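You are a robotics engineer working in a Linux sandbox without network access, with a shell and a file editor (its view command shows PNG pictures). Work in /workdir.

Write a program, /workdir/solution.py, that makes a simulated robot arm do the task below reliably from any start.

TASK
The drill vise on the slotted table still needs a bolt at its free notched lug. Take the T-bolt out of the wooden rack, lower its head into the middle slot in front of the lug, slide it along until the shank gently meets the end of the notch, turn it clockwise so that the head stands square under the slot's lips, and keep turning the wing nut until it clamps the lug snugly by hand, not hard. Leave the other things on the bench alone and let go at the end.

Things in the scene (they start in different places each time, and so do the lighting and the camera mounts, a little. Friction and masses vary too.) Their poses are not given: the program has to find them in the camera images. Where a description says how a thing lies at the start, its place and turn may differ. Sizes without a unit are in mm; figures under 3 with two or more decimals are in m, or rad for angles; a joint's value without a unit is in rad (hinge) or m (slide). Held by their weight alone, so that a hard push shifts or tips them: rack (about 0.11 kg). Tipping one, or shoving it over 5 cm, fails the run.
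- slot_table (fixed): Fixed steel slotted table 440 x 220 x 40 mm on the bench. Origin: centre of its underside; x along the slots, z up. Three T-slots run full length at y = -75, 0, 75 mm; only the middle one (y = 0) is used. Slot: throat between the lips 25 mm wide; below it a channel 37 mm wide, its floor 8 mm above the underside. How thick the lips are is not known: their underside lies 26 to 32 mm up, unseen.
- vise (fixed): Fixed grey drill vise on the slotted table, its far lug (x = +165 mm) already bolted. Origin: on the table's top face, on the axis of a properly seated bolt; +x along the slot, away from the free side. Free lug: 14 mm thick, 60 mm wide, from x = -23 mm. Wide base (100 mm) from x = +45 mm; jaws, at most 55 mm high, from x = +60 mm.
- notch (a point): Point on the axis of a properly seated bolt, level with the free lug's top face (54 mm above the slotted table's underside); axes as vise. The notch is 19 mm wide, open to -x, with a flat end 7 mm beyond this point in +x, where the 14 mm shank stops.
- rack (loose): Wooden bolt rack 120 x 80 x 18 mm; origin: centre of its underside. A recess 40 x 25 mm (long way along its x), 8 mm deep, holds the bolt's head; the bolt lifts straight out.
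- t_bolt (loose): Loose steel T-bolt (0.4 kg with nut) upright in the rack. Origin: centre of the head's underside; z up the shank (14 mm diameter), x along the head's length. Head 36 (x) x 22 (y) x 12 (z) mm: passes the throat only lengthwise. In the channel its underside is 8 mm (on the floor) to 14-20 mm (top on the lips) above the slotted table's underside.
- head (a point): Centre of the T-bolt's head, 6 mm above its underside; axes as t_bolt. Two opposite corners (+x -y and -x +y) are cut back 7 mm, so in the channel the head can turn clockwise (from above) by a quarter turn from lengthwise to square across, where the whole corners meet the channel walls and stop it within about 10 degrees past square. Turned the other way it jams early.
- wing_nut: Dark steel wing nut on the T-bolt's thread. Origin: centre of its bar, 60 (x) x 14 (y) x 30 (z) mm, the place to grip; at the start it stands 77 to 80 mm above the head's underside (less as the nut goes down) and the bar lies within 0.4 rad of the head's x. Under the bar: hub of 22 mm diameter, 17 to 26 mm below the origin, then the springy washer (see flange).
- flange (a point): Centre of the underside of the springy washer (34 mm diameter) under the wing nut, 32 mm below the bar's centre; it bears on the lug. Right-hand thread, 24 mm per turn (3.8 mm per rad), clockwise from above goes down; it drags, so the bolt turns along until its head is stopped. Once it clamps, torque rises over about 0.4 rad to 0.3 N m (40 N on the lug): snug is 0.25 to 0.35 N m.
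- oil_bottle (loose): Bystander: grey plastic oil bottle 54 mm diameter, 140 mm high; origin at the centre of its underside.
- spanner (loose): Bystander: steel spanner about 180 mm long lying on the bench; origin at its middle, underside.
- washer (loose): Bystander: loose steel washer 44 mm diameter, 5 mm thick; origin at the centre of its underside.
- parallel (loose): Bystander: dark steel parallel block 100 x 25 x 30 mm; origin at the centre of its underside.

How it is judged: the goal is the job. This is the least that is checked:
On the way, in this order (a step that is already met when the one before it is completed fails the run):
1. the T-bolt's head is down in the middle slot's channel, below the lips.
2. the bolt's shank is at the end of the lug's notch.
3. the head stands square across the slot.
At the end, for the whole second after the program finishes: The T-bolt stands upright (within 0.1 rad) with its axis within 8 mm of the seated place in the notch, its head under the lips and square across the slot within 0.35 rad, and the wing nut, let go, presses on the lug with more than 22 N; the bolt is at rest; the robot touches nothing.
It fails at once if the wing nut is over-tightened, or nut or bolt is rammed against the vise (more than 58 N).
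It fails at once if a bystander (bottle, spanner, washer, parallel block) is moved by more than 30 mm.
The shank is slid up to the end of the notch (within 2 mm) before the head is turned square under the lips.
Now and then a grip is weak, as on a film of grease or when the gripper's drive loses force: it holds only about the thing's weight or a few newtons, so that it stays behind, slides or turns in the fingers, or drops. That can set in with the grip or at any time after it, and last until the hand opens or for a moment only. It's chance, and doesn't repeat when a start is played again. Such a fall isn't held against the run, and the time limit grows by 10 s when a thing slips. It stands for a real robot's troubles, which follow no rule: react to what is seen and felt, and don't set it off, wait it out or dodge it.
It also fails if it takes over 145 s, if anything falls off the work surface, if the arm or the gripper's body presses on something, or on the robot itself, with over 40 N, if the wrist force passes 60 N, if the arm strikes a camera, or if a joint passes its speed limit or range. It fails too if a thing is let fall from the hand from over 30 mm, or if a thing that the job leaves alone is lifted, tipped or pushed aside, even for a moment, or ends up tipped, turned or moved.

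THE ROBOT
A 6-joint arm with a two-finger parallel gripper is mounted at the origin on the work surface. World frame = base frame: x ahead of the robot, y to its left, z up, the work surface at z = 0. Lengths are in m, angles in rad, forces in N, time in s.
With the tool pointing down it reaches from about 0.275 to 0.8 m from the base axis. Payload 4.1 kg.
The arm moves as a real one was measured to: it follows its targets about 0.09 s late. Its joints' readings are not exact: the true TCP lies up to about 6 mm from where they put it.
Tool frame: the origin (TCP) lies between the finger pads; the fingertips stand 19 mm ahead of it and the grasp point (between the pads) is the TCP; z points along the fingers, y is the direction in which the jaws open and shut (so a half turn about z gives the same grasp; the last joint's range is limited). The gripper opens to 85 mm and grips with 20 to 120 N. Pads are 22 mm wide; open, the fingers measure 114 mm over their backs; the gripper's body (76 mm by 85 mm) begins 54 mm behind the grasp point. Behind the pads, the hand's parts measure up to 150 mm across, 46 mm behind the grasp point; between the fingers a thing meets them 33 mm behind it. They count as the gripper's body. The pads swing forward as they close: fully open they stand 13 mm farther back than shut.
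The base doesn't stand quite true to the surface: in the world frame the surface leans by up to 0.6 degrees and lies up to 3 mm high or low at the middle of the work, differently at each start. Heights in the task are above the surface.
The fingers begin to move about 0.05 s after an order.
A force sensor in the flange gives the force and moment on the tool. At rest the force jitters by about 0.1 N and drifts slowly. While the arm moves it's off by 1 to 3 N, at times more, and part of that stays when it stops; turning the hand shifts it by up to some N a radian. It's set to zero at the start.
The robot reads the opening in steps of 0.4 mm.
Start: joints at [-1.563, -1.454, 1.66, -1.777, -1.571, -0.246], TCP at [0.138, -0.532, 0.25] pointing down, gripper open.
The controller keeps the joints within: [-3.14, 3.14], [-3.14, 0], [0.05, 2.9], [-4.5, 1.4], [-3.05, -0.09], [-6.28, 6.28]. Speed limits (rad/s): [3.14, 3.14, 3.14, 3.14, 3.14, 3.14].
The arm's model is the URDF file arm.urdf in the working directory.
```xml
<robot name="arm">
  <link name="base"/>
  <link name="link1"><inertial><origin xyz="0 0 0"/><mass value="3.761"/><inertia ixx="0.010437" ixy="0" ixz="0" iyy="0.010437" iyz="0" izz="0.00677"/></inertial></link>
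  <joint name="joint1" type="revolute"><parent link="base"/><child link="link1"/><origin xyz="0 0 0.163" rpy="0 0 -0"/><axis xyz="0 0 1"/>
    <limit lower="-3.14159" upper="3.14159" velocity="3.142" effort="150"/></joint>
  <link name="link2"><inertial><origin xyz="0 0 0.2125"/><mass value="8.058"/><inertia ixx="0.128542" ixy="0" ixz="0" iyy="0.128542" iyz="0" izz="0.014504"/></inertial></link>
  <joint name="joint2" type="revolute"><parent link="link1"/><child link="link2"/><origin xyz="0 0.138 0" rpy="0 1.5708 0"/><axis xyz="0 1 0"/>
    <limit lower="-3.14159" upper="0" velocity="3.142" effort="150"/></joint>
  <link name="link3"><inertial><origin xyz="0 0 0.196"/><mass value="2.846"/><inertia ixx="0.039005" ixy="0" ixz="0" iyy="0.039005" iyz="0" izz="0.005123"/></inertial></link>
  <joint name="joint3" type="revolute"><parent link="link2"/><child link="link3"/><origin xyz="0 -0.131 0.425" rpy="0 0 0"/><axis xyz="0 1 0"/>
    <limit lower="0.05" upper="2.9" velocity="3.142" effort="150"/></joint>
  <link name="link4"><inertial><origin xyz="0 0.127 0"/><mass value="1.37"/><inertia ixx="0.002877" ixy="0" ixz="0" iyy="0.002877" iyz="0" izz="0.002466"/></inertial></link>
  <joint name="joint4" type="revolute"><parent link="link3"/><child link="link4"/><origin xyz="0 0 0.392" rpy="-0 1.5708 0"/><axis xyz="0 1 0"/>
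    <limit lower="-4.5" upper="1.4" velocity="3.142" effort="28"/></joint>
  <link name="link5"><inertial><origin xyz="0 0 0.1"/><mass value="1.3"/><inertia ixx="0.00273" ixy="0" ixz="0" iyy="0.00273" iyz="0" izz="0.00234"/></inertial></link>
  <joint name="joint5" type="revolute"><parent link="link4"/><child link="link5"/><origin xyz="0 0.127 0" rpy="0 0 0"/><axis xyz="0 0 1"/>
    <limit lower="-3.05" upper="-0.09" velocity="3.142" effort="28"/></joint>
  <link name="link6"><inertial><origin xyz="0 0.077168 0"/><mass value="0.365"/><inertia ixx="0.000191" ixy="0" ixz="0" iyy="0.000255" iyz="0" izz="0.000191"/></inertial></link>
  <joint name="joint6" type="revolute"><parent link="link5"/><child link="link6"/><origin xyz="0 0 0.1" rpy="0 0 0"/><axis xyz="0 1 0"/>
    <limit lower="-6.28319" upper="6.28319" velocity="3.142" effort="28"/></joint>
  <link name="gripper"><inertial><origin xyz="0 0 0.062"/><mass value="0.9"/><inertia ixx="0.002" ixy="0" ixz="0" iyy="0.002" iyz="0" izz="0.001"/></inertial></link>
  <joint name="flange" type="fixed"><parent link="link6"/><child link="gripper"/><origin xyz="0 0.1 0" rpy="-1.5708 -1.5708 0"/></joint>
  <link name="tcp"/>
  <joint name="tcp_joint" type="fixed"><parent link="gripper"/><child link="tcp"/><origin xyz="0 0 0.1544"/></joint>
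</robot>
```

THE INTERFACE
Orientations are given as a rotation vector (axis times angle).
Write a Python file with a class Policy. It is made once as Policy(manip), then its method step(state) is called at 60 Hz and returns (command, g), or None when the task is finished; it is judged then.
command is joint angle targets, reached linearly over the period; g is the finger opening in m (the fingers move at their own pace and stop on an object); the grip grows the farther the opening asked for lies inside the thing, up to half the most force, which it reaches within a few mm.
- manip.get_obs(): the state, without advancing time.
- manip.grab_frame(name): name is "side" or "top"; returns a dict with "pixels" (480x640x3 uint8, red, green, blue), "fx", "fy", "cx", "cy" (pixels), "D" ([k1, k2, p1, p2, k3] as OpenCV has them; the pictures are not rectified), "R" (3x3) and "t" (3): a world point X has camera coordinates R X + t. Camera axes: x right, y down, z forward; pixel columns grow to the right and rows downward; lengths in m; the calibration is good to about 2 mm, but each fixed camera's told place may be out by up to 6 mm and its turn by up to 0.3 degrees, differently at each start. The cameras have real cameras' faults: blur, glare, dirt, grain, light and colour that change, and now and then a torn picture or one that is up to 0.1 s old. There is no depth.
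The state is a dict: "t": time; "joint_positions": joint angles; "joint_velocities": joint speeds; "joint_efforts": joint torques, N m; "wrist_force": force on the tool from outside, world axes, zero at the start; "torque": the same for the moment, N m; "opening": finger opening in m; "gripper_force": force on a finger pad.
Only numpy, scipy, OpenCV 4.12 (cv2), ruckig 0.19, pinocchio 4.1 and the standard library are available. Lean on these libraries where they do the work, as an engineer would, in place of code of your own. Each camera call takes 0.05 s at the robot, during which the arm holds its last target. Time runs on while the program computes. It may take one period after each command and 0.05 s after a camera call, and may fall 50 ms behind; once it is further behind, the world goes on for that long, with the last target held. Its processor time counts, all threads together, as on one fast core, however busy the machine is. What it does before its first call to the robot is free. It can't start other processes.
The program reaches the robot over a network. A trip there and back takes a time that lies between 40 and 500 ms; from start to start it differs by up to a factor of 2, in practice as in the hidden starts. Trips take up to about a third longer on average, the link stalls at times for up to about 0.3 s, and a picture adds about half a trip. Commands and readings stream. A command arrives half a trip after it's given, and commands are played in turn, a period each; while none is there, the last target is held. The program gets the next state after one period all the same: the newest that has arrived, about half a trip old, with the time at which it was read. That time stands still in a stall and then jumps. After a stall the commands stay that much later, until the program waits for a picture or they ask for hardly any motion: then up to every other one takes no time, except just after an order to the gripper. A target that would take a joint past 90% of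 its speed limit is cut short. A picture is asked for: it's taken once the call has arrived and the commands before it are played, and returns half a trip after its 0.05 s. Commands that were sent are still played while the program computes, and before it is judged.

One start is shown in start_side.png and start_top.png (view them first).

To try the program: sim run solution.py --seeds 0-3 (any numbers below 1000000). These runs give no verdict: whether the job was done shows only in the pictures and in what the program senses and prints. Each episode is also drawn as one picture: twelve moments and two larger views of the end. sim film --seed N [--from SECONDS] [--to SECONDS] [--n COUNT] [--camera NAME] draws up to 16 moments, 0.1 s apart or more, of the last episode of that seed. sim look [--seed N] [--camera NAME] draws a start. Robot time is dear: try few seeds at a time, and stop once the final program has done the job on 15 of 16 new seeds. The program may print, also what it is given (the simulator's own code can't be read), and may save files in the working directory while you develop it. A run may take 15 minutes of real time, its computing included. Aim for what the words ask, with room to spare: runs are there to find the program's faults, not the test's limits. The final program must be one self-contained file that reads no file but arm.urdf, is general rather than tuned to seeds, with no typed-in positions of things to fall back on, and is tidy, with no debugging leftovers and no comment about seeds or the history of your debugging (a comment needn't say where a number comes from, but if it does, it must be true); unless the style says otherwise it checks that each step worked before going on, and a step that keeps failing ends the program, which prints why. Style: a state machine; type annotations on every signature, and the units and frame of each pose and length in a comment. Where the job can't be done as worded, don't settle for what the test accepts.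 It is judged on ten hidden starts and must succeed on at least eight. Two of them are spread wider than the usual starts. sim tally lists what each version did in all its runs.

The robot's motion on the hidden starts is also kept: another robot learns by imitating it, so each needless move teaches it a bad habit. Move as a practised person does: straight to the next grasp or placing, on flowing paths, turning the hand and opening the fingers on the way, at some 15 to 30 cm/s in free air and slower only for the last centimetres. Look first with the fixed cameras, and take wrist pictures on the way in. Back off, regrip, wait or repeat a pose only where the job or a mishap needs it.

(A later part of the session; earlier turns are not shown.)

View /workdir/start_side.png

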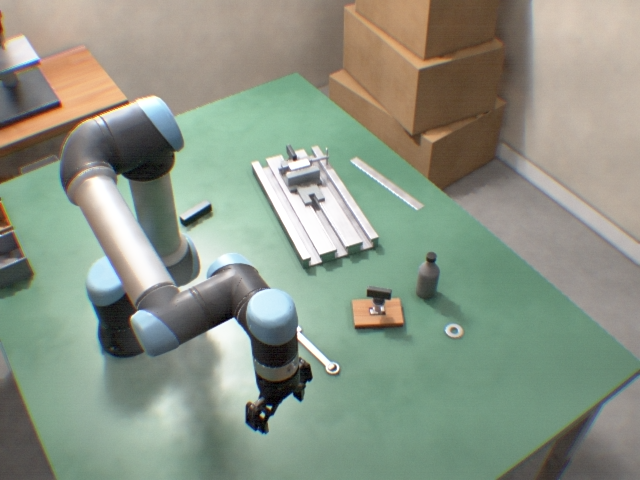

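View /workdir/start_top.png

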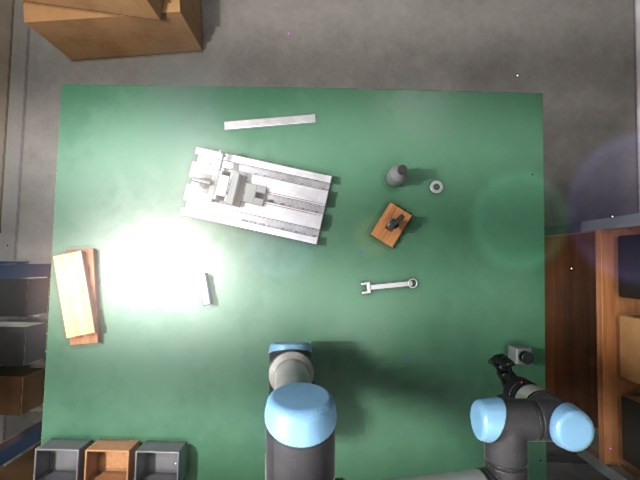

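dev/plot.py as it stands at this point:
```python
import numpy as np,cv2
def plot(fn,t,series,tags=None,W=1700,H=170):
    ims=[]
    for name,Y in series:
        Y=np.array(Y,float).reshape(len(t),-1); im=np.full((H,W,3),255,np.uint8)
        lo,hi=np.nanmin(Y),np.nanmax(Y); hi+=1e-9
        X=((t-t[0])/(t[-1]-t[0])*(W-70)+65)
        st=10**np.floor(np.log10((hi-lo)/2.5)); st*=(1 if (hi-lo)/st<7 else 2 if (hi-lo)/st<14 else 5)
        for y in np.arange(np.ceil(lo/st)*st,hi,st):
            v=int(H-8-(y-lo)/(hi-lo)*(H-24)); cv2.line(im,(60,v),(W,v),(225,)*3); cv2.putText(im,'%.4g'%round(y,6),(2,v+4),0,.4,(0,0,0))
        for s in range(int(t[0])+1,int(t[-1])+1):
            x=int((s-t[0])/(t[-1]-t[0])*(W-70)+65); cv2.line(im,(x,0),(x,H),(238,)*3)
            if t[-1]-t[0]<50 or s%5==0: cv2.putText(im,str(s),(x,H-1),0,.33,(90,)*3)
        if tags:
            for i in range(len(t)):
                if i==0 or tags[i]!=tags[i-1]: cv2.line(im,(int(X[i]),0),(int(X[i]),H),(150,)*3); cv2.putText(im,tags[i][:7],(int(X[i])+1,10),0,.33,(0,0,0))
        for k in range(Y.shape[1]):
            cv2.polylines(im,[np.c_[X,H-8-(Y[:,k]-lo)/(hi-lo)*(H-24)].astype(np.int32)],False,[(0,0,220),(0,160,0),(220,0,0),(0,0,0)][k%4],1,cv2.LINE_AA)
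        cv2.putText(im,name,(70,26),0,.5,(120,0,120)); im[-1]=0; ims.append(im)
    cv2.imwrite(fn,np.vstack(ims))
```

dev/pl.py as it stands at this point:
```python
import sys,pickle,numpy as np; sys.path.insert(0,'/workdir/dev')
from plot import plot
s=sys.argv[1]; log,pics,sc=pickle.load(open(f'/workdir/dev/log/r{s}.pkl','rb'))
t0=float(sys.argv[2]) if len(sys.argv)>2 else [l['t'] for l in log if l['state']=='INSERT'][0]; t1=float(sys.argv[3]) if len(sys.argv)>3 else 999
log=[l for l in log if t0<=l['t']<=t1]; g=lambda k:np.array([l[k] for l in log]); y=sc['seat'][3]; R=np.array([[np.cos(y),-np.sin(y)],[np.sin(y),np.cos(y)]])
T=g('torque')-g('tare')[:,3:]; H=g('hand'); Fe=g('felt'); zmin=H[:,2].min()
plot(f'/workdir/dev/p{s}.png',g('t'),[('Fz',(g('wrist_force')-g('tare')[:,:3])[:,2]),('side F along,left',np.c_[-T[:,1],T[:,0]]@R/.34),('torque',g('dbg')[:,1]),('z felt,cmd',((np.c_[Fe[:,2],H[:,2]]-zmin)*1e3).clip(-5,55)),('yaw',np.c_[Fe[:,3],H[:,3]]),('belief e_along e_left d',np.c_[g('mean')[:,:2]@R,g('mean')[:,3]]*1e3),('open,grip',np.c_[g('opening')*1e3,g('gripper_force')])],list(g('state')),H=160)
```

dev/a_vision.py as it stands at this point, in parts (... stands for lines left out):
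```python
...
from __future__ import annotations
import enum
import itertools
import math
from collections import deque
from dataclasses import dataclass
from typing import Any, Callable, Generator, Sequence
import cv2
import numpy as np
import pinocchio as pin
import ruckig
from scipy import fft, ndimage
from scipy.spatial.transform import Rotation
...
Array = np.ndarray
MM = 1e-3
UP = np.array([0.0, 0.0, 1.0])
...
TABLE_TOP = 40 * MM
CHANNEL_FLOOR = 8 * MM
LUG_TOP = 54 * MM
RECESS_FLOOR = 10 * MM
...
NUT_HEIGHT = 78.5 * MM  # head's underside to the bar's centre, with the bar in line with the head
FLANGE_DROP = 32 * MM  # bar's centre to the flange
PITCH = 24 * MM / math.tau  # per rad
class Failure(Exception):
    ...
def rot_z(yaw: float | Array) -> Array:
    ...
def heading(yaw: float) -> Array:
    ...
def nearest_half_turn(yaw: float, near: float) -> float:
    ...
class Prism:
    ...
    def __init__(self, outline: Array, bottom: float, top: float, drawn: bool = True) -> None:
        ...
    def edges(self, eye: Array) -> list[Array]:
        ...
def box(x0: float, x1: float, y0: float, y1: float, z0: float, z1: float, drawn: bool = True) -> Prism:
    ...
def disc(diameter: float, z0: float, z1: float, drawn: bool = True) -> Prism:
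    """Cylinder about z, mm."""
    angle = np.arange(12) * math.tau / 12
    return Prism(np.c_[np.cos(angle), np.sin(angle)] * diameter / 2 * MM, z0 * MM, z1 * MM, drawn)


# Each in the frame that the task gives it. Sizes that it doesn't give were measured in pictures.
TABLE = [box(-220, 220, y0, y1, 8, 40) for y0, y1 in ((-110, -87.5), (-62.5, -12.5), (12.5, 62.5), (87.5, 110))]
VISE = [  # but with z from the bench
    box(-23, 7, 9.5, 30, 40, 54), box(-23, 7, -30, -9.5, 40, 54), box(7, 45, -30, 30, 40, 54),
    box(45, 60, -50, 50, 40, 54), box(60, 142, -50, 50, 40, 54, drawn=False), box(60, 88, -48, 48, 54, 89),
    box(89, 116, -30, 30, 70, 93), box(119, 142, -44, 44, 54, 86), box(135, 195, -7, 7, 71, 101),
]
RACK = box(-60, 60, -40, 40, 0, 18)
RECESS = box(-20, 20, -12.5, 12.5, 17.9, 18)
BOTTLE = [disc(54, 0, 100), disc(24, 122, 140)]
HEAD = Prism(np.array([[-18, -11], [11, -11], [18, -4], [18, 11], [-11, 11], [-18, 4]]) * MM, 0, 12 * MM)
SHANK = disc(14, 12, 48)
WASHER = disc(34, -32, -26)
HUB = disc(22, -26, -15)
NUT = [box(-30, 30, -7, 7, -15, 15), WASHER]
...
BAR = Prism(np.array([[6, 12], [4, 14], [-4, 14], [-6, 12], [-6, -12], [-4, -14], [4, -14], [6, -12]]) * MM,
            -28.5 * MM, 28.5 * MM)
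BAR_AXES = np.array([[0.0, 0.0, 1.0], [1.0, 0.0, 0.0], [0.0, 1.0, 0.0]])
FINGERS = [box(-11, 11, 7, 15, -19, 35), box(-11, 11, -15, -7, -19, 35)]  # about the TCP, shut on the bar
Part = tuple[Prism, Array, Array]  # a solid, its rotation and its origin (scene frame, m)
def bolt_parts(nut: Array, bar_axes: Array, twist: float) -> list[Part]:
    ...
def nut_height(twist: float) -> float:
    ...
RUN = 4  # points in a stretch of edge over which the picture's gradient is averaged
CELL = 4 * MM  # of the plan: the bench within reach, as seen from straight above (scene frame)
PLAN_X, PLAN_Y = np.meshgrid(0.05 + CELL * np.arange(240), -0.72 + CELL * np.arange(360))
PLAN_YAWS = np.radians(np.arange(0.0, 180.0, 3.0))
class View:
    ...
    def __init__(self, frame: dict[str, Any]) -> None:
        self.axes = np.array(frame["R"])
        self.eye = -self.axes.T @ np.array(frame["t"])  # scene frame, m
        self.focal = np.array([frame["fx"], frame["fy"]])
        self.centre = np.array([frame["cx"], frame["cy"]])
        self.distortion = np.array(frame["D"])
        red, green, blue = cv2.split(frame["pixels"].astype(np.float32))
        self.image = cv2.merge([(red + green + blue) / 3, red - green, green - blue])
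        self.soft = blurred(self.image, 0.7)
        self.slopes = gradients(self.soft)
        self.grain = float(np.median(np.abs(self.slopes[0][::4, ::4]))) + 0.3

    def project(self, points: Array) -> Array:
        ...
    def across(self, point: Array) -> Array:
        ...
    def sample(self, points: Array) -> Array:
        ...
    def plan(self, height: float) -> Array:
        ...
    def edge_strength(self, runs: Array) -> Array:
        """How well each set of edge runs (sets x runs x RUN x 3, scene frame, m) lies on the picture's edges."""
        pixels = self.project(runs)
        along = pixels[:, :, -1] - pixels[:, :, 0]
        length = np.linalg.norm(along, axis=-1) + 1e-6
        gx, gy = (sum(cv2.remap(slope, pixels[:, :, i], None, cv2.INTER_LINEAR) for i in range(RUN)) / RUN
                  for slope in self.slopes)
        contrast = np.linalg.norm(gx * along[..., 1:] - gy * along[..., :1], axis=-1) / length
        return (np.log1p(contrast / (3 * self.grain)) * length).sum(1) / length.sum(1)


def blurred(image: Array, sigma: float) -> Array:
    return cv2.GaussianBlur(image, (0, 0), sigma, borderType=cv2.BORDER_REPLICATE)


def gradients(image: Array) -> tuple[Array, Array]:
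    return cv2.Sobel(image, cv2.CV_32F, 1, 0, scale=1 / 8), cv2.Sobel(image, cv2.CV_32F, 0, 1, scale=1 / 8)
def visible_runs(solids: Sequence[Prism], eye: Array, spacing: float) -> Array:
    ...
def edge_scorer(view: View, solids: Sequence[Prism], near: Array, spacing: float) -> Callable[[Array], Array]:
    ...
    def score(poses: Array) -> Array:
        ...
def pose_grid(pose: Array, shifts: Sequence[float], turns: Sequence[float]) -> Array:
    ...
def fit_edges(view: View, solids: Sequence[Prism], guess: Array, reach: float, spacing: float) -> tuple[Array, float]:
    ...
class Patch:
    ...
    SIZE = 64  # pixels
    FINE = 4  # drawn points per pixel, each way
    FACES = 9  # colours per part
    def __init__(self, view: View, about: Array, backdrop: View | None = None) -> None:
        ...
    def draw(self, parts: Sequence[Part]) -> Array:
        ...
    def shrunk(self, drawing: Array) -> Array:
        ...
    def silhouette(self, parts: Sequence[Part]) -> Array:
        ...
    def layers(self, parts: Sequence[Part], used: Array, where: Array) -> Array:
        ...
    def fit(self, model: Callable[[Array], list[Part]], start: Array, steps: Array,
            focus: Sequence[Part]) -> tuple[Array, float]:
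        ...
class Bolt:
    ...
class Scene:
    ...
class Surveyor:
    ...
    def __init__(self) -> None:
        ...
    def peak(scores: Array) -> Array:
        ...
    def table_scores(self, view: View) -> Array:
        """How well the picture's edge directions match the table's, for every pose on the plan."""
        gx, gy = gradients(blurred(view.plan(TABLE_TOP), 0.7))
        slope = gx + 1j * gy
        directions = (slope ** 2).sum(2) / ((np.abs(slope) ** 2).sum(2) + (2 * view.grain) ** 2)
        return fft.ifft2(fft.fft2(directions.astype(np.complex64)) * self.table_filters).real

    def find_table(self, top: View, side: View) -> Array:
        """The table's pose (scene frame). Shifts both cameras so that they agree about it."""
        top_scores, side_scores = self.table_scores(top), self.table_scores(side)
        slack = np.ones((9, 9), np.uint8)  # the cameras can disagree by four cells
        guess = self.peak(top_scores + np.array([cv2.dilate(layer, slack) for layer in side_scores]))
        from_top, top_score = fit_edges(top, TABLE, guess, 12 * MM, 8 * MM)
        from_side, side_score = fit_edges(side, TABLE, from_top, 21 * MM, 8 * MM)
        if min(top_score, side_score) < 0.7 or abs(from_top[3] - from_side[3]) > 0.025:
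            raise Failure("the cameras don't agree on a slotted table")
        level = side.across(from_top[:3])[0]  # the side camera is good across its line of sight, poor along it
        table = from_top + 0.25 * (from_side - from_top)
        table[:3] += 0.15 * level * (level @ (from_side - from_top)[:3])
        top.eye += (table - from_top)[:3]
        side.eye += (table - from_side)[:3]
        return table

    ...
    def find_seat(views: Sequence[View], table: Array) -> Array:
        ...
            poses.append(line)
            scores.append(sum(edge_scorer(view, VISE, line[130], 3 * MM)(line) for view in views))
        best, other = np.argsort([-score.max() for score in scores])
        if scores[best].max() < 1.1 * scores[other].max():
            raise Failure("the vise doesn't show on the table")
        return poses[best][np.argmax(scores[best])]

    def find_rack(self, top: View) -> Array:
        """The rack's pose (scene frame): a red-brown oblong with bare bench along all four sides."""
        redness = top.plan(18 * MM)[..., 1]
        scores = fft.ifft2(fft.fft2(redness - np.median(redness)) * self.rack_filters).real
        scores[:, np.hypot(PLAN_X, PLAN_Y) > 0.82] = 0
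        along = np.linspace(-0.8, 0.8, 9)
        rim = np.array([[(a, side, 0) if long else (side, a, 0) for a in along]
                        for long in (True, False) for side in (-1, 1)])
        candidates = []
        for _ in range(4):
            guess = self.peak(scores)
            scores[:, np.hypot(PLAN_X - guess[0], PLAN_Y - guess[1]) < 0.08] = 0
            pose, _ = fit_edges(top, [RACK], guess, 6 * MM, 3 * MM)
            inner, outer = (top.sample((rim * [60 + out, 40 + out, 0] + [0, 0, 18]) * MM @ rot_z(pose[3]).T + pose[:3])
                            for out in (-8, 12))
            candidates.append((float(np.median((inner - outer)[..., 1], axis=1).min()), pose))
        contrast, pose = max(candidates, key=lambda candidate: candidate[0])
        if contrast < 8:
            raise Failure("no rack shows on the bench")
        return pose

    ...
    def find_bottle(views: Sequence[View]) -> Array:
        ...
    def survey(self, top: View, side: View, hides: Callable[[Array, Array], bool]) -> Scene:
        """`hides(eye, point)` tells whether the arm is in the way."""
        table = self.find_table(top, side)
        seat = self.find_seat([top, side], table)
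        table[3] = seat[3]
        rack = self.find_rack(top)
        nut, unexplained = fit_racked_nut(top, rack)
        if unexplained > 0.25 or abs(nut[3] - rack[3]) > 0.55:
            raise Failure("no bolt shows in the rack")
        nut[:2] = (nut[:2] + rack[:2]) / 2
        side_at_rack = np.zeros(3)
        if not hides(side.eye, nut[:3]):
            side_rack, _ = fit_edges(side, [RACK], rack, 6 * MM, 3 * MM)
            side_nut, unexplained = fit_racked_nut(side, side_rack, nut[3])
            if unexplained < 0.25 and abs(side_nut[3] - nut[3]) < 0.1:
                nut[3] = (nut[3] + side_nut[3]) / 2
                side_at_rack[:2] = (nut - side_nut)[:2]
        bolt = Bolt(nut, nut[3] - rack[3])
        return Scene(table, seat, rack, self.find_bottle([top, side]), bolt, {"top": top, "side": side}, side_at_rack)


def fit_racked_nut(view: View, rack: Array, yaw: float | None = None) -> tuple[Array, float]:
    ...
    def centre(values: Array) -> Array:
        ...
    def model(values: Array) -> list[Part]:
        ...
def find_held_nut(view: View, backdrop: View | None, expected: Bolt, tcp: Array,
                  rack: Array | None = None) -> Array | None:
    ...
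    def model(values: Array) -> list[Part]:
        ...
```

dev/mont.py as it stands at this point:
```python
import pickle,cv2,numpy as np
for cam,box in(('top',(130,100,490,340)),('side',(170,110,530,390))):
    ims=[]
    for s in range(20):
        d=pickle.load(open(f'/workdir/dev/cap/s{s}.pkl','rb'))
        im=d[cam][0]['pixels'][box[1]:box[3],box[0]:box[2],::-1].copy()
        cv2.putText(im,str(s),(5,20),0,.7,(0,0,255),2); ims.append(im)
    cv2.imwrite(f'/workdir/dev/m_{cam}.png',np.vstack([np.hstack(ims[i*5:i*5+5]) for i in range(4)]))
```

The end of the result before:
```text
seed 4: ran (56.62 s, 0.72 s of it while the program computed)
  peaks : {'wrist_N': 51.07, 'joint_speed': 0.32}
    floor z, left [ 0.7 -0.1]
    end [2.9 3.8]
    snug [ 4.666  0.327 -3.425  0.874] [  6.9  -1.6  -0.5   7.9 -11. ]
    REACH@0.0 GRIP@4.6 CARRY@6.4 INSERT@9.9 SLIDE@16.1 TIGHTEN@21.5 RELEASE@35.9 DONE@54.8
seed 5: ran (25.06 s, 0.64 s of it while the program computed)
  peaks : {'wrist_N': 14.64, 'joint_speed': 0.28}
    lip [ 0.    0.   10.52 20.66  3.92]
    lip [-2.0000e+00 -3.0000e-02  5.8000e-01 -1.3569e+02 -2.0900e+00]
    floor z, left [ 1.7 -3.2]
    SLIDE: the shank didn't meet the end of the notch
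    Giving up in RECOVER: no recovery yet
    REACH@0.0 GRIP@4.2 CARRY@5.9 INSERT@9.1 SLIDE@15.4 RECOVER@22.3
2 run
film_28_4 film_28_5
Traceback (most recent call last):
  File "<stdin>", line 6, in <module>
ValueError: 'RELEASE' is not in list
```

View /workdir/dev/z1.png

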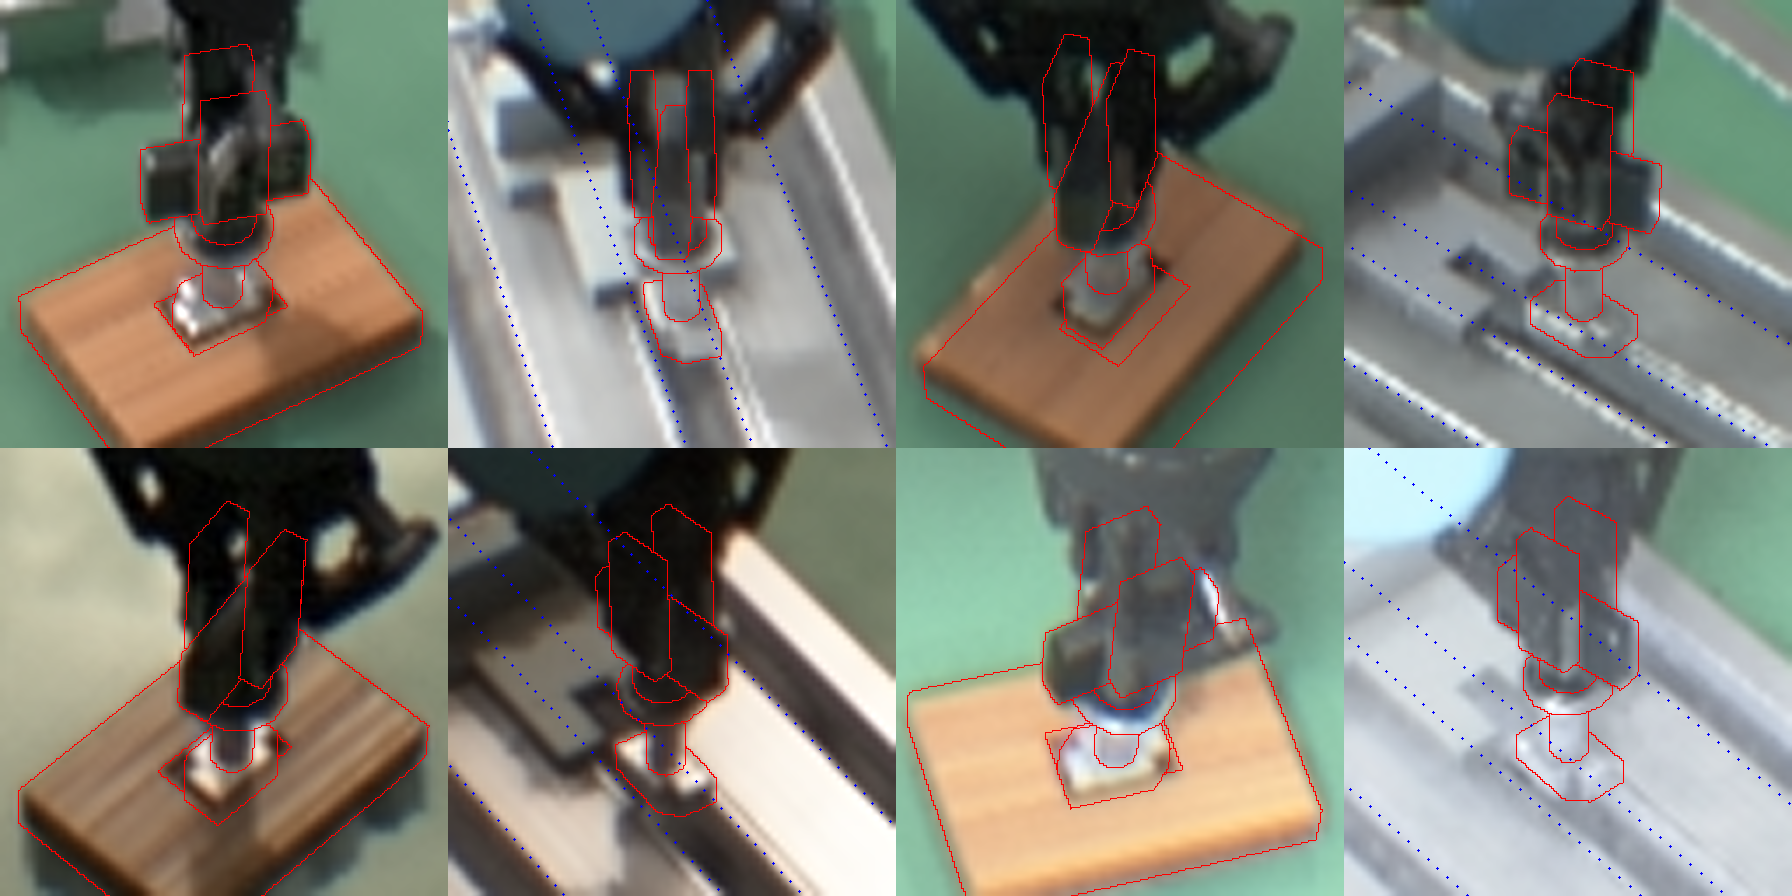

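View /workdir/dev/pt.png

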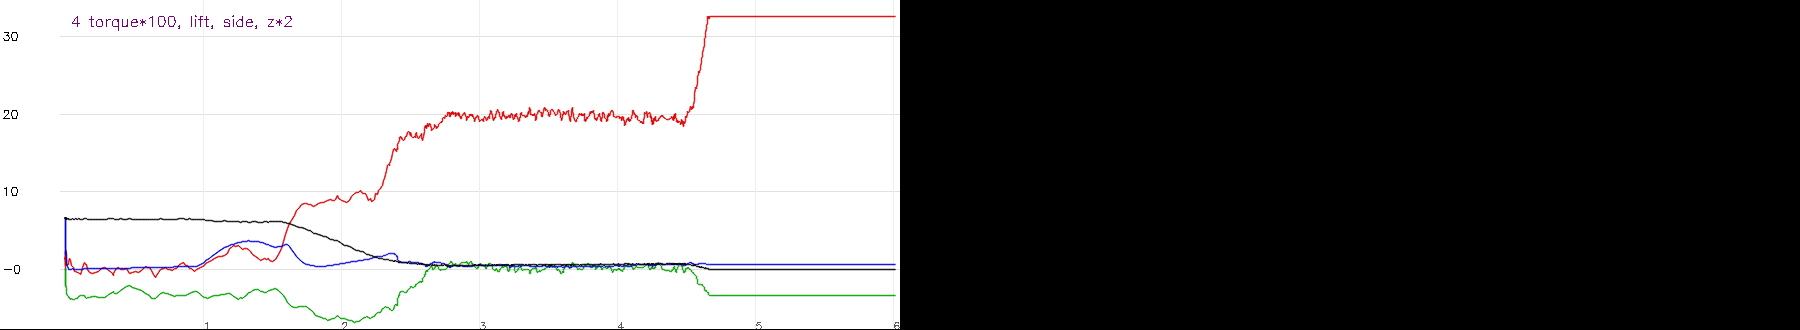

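```bash
cd /workdir; python - <<'E'
import sys,pickle,numpy as np,cv2; sys.path.insert(0,'/workdir/dev')
from plot import plot
log,pics,sc=pickle.load(open(f'/workdir/dev/log/r4.pkl','rb'))
i=[l['state'] for l in log].index('RELEASE'); log=log[i-120:-110]; g=lambda k:np.array([l[k] for l in log]); z=g('felt')[:,2]
plot('dev/z2.png',g('t'),[('Fz',g('wrist_force')[:,2]),('z',((z-z[120])*1e3).clip(-2,1)),('Tz',g('torque')[:,2])])
E
python dev/pl.py 5 3; python dev/held.py 4 5
```

View /workdir/dev/z2.png

View /workdir/dev/p5.png

View /workdir/dev/z1.png

```text
4 GRIP [ 0. -0.] [ 2.3 -4.6] 0.061 [  0.  -0.  -0.  -0. -11.] [-3.7  2.2  0. ]
4 CARRY [-2.9 11. ] [-4.4  9.5] 0.076 [  3.1   4.5   0.    0.7 -11. ] [-3.7  2.2  0. ]
5 GRIP [-6.1 21.4] [-8.1 19.6] 0.033 [  0.  -0.  -0.  -0. -11.] [0. 0. 0.]
5 CARRY [2.6 7.9] [0.3 3.9] 0.02 [ -0.6 -22.6  -0.    1.7 -10.8] [0. 0. 0.]
```

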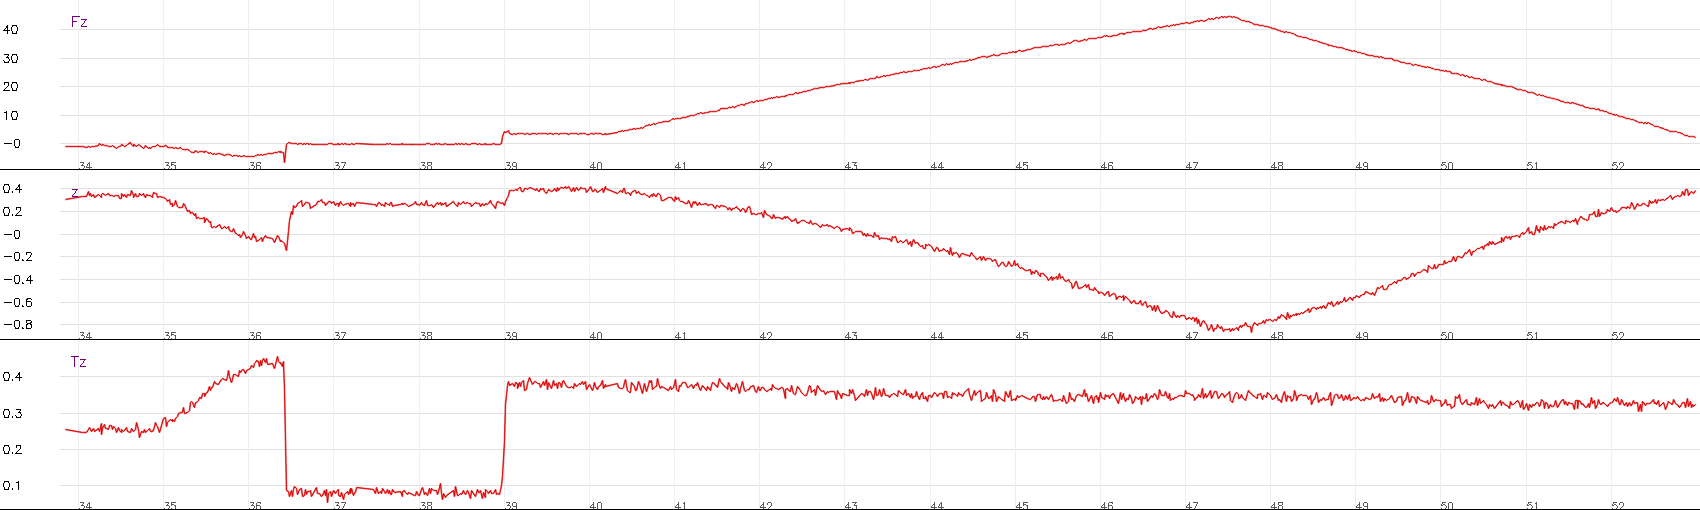

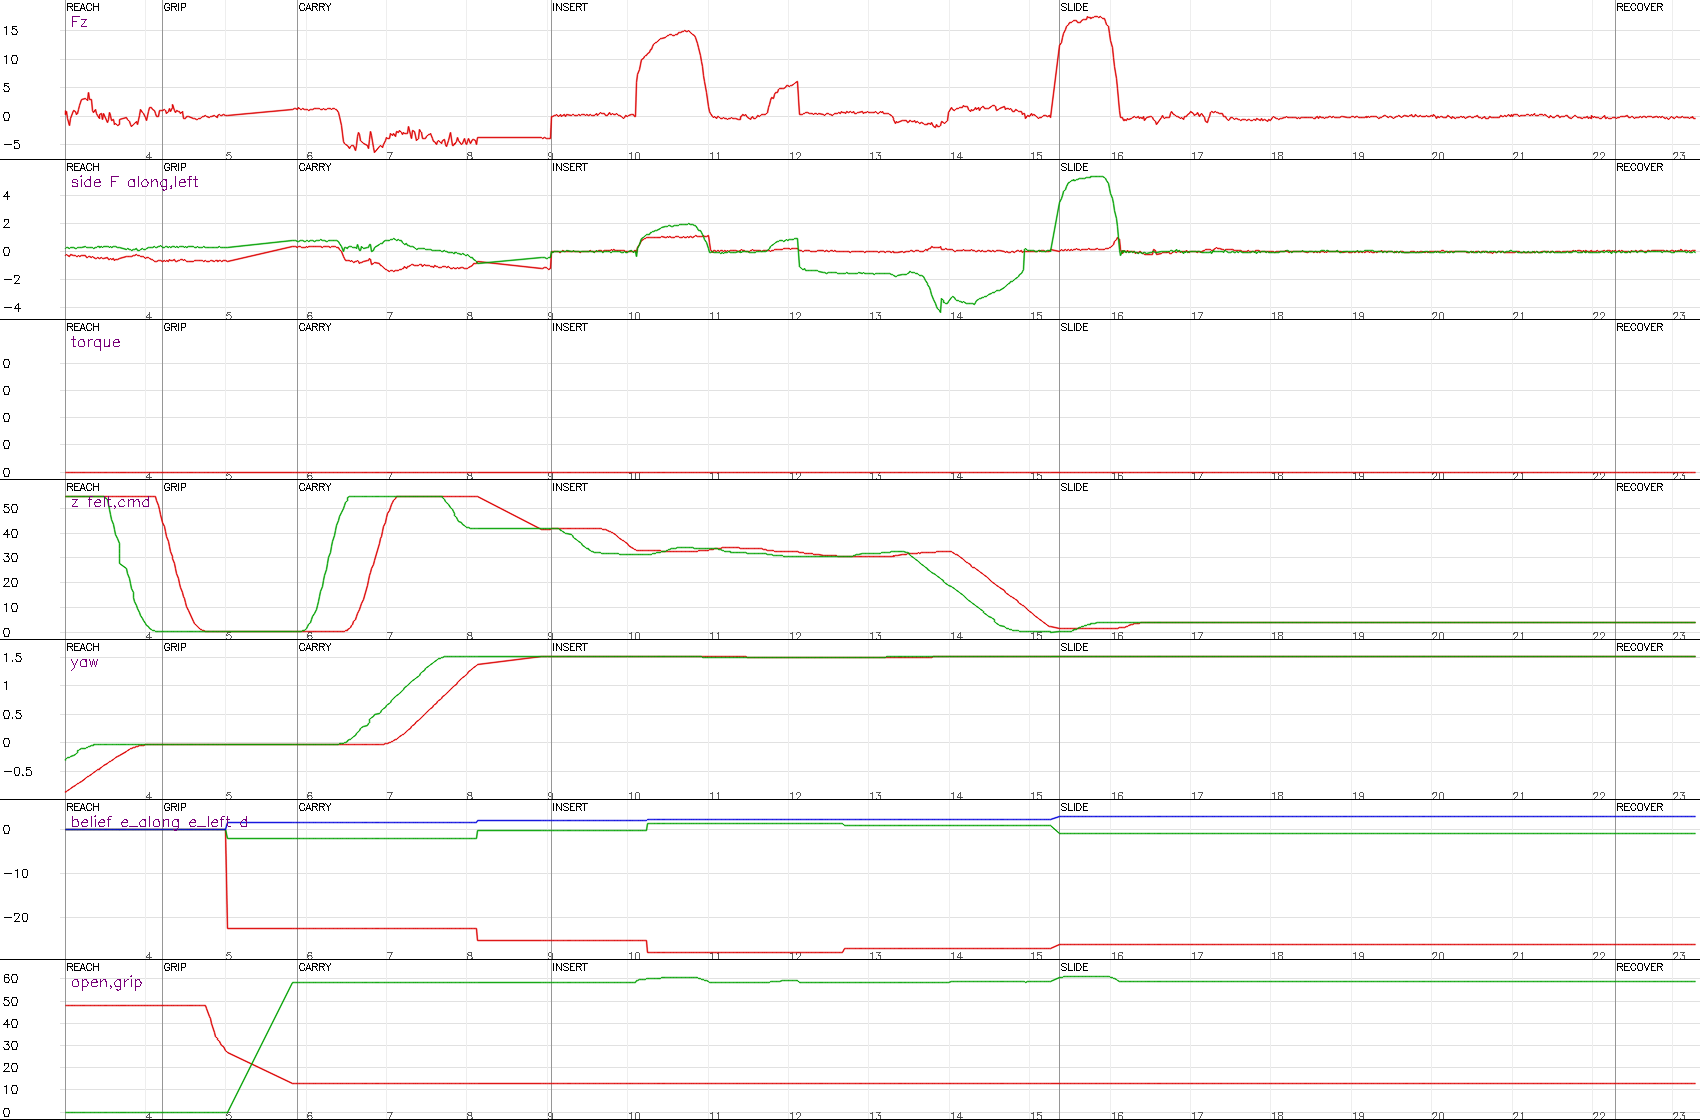

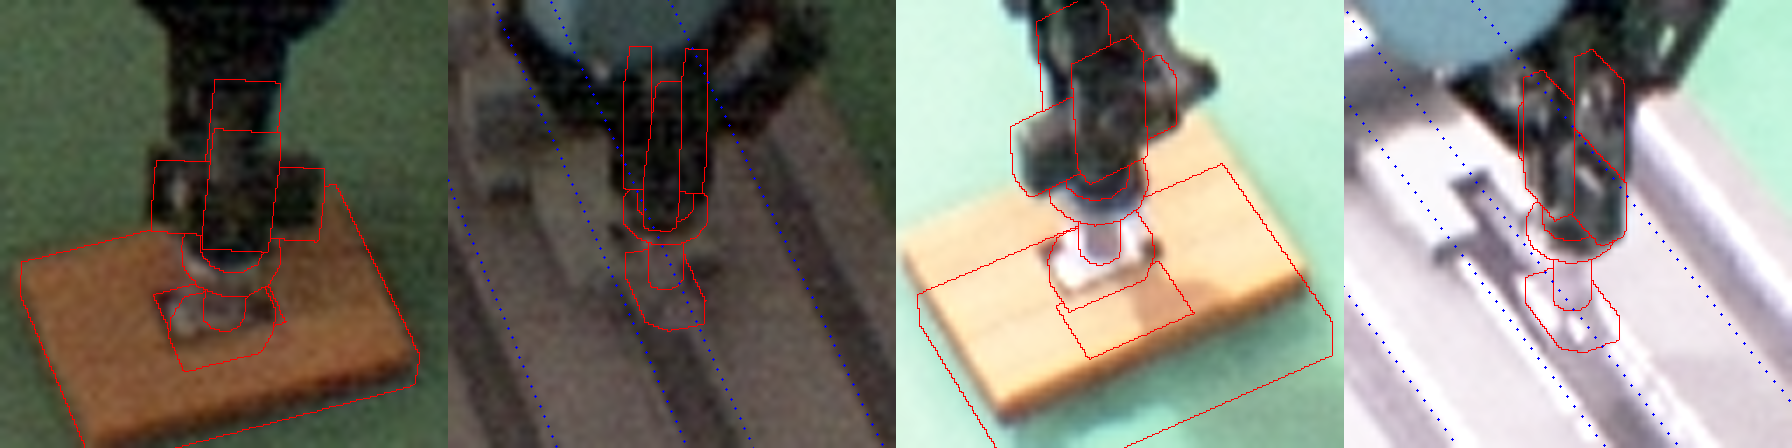

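```bash
cd /workdir; python - <<'E'
import pickle,numpy as np
np.set_printoptions(precision=3,suppress=True,linewidth=200)
for s in (0,1,3,4,8):
    log,pics,sc=pickle.load(open(f'/workdir/dev/log/r{s}.pkl','rb'))
    g=lambda k:np.array([l[k] for l in log]); st=g('state'); y=g('felt')[:,3]; T=g('torque')[:,2]; B=np.c_[y*0+1,np.cos(y),np.sin(y)]
    out=[]
    for m in (np.isin(st,['REACH','CARRY']),np.isin(st,['REACH','GRIP','CARRY','INSERT','SLIDE'])&(np.abs(g('torque')[:,:2]).max(1)<.1)):
        c=np.linalg.solve(B[m].T@B[m]+.01*np.eye(3),B[m].T@T[m]); r=T-B@c
        out+=[c,r[m].std().round(4),r[-30:].mean().round(3)]
    i=list(st).index('RELEASE'); print(s,*out,np.ptp(y[m]).round(2),'snug',(T[i-10:i].mean()-T[-30:].mean()).round(3))
E
python - <<'E'
s=open('/workdir/dev/a_vision.py').read()
a=s.index("        pixels = self.project(runs)\n"); b=s.index("def blurred(")
s=s[:a]+'''        pixels = self.project(runs)
        along = pixels[:, :, -1] - pixels[:, :, 0]
        length = np.linalg.norm(along, axis=-1) + 1e-6
        normal = along[..., ::-1] * np.float32([1, -1]) / length[..., None] * STEP
        before, on, after = (sum(cv2.remap(self.soft, pixels[:, :, i] + side * normal, None, cv2.INTER_LINEAR,
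                                           borderMode=cv2.BORDER_REPLICATE) for i in range(RUN)) / RUN
                             for side in (-1, 0, 1))
        glint = np.maximum(2 * on - before - after, 0)[..., 0]  # a rounded steel edge may show as a bright line
        contrast = np.sqrt(((after - before) ** 2).sum(-1) + (GL * glint) ** 2)
        return (np.log1p(contrast / (6 * self.grain)) * length).sum(1) / length.sum(1)

STEP=1.0; GL=1.0

'''+s[b:]
s=s.replace("""        self.slopes = gradients(self.soft)
        self.grain = float(np.median(np.abs(self.slopes[0][::4, ::4]))) + 0.3""","""        self.grain = float(np.median(np.abs(gradients(self.soft[::4])[0]))) + 0.3  # typical slope on a plain surface""").replace("gradients(self.soft[::4])[0]","gradients(self.soft)[0][::4, ::4]")
a=s.index("    def find_table("); b=s.index("    def find_rack(")
s=s[:a]+'''    def find_seat(self, top: View, side: View) -> tuple[Array, Array]:
        """Poses of the table and the vise (scene frame). Shifts both cameras so that they agree about them."""
        slack = np.ones((9, 9), np.uint8)  # the cameras can disagree by four cells
        guess = self.peak(self.table_scores(top) + [cv2.dilate(layer, slack) for layer in self.table_scores(side)])
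        guess, _ = fit_edges(top, TABLE, guess, 12 * MM, 8 * MM)
        tables = [guess, fit_edges(side, TABLE, guess, 21 * MM, 8 * MM)[0]]
        if abs(tables[0][3] - tables[1][3]) > 0.025:
            raise Failure("the cameras don't agree on a slotted table")

        # Along the slots little but the table's ends and the vise shows: fit the two together, either way round.
        slides, places = np.arange(-45, 46), np.arange(-110, 81)  # mm: table from its first fit; vise on the table
        totals, shifts = [], []
        for flip in (0.0, -math.pi):
            scores = []
            for view, table in zip((top, side), tables):
                line = table + [0, 0, 0, flip] + np.outer(np.arange(-155, 156) * MM, [*heading(table[3] + flip), 0])
                ends = edge_scorer(view, TABLE_ENDS, line[155], 4 * MM)(line[slides + 155])
                vise = edge_scorer(view, VISE, line[155], 4 * MM)(line)
                scores.append(0.5 * ends + vise[places[:, None] + slides + 155])
            totals.append(sum(score.max(1) for score in scores))
            shifts.append([slides[score.argmax(1)] * MM for score in scores])
        flipped, index = np.unravel_index(np.argmax(totals), np.shape(totals))
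        if totals[flipped].max() < 1.05 * totals[1 - flipped].max():
            raise Failure("the vise doesn't show on the table")
        from_top, from_side = (table + np.r_[shift[index] * heading(table[3] - flipped * math.pi), -flipped * math.pi]
                               for table, shift in zip(tables, shifts[flipped]))
        if np.linalg.norm((from_side - from_top)[:3]) > 35 * MM:
            raise Failure("the cameras don't agree on the vise")

        level = side.across(from_top[:3])[0]  # the side camera is good across its line of sight, poor along it
        table = from_top + 0.25 * (from_side - from_top)
        table[:3] += 0.15 * level * (level @ (from_side - from_top)[:3])
        top.eye += (table - from_top)[:3]
        side.eye += (table - from_side)[:3]
        return table, table + np.r_[places[index] * MM * heading(table[3]), 0]

'''+s[b:]
s=s.replace("""        table = self.find_table(top, side)
        seat = self.find_seat([top, side], table)
        table[3] = seat[3]
""","""        table, seat = self.find_seat(top, side)
""")
s=s.replace("TABLE = [box(-220, 220, y0, y1, 8, 40) for y0, y1 in ((-110, -87.5), (-62.5, -12.5), (12.5, 62.5), (87.5, 110))]","""LANDS = ((-110, -87.5), (-62.5, -12.5), (12.5, 62.5), (87.5, 110))  # y, mm: the table's top between its slots
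TABLE = [box(-220, 220, *land, 8, 40) for land in LANDS]
TABLE_ENDS = [box(*part, *land, 8, 40, drawn) for land in LANDS
              for part, drawn in (((-220, -219), True), ((-219, 219), False), ((219, 220), True))]""")
open('/workdir/dev/a_vision.py','w').write(s)
E
cat > dev/t9.py <<'E'
import sys,pickle,time; sys.path.insert(0,'/workdir/dev')
import a_vision as A
from a_vision import *
np.set_printoptions(precision=1,suppress=True,linewidth=200)
S=Surveyor(); D={s:pickle.load(open(f'/workdir/dev/cap/s{s}.pkl','rb')) for s in range(20)}
for A.STEP,A.GL in((1,0),(1,1),(1,1.5),(1.4,1),(.7,1.5)):
  R=[];t=time.process_time()
  for s,d in D.items():
    try: sc=S.survey(View(d['top'][0]),View(d['side'][0]),lambda e,p:s in(5,7,12))
    except Failure as e: print(s,e); continue
    R.append(sc.side_at_rack[:2]*1e3@rot_z(sc.seat[3])[:2,:2])
  R=np.array(R); print(A.STEP,A.GL,R.mean(0),R.std(0),(time.process_time()-t)/20); print(R.T)
E
OMP_NUM_THREADS=1 python dev/t9.py
```

```text
0 [ 0.086 -0.001  0.088] 0.0094 0.009 [-0.004  0.028  0.003] 0.0078 0.066 0.35 snug 0.268
1 [0.062 0.068 0.085] 0.0098 0.008 [0.063 0.064 0.083] 0.0087 0.003 3.45 snug 0.284
3 [ 0.012 -0.016  0.007] 0.0082 -0.003 [ 0.011 -0.015  0.008] 0.008 -0.002 3.12 snug 0.285
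4 [0.05  0.004 0.055] 0.008 0.002 [ 0.058 -0.003  0.061] 0.0081 -0.015 2.28 snug 0.321
8 [ 0.032 -0.128 -0.003] 0.0087 -0.005 [ 0.029 -0.125 -0.004] 0.0086 -0.002 3.24 snug 0.316
1 0 [-0.2  1.9] [2.6 3.2] 0.68101149595
[[-0.1 -2.5  2.1 -2.5  0.5  0.  -3.5  0.  -4.5  1.9  2.9  2.1  0.  -0.1 -3.6 -2.4 -3.9  0.9  5.6  2.2]
 [-0.2  3.7 -0.1 -0.1  8.1  0.   0.   0.   6.9  6.8 -0.6  0.2  0.   3.5  3.3 -4.8  7.   1.9  2.   0.3]]
1 1 [-0.1  2. ] [2.8 3.1] 0.6776873827500001
[[-0.  -1.7  3.1 -2.1  1.2  0.  -3.3  0.  -5.   1.8  3.1  3.   0.  -0.9 -3.5 -3.  -4.6  0.6  5.2  4. ]
 [-0.9  3.5  0.6 -0.7  8.4  0.   0.2  0.   7.5  6.8  2.5  0.2  0.   2.4  3.4 -4.7  6.2  2.2  1.9  1. ]]
1 1.5 [0.2 2. ] [3.  3.3] 0.7021914181
[[ 0.7 -1.9  2.9 -2.3  0.9  0.  -3.2  0.  -5.1  1.5  3.9  3.5  0.  -1.1 -4.3  0.8 -4.3  1.   5.3  5.3]
 [-1.2  3.2 -0.2 -0.6  8.5  0.   0.8  0.   7.5  6.8 -0.4  0.1  0.   3.4  3.9 -4.9  6.2  2.6  2.3  1.9]]
1.4 1 [0.2 2.2] [3.2 3.5] 0.6655009577000002
[[ 0.8 -2.4  4.1 -2.3  0.2  0.  -3.8  0.  -5.3  2.   5.2  3.2  0.   0.4 -3.5  0.4 -5.3  0.7  5.4  5.2]
 [-1.5  3.5 -0.4 -0.9  8.9  0.   1.3  0.   7.8  6.9 -0.8 -0.4  0.   3.9  4.2 -4.4  7.4  3.3  2.7  2.4]]
0.7 1.5 [-0.2  1.8] [2.5 3.2] 0.6662295047000001
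[[-0.1 -1.4  2.5 -1.7 -0.2  0.  -3.3  0.  -4.3  0.6  2.5  2.9  0.  -0.3 -3.6 -2.1 -4.8  1.2  5.2  2.2]
 [-1.6  3.3 -0.  -0.8  8.3  0.  -0.1  0.   7.1  6.5  2.6  0.3  0.   2.6  3.3 -4.8  6.1  2.3  1.7  0.3]]
```

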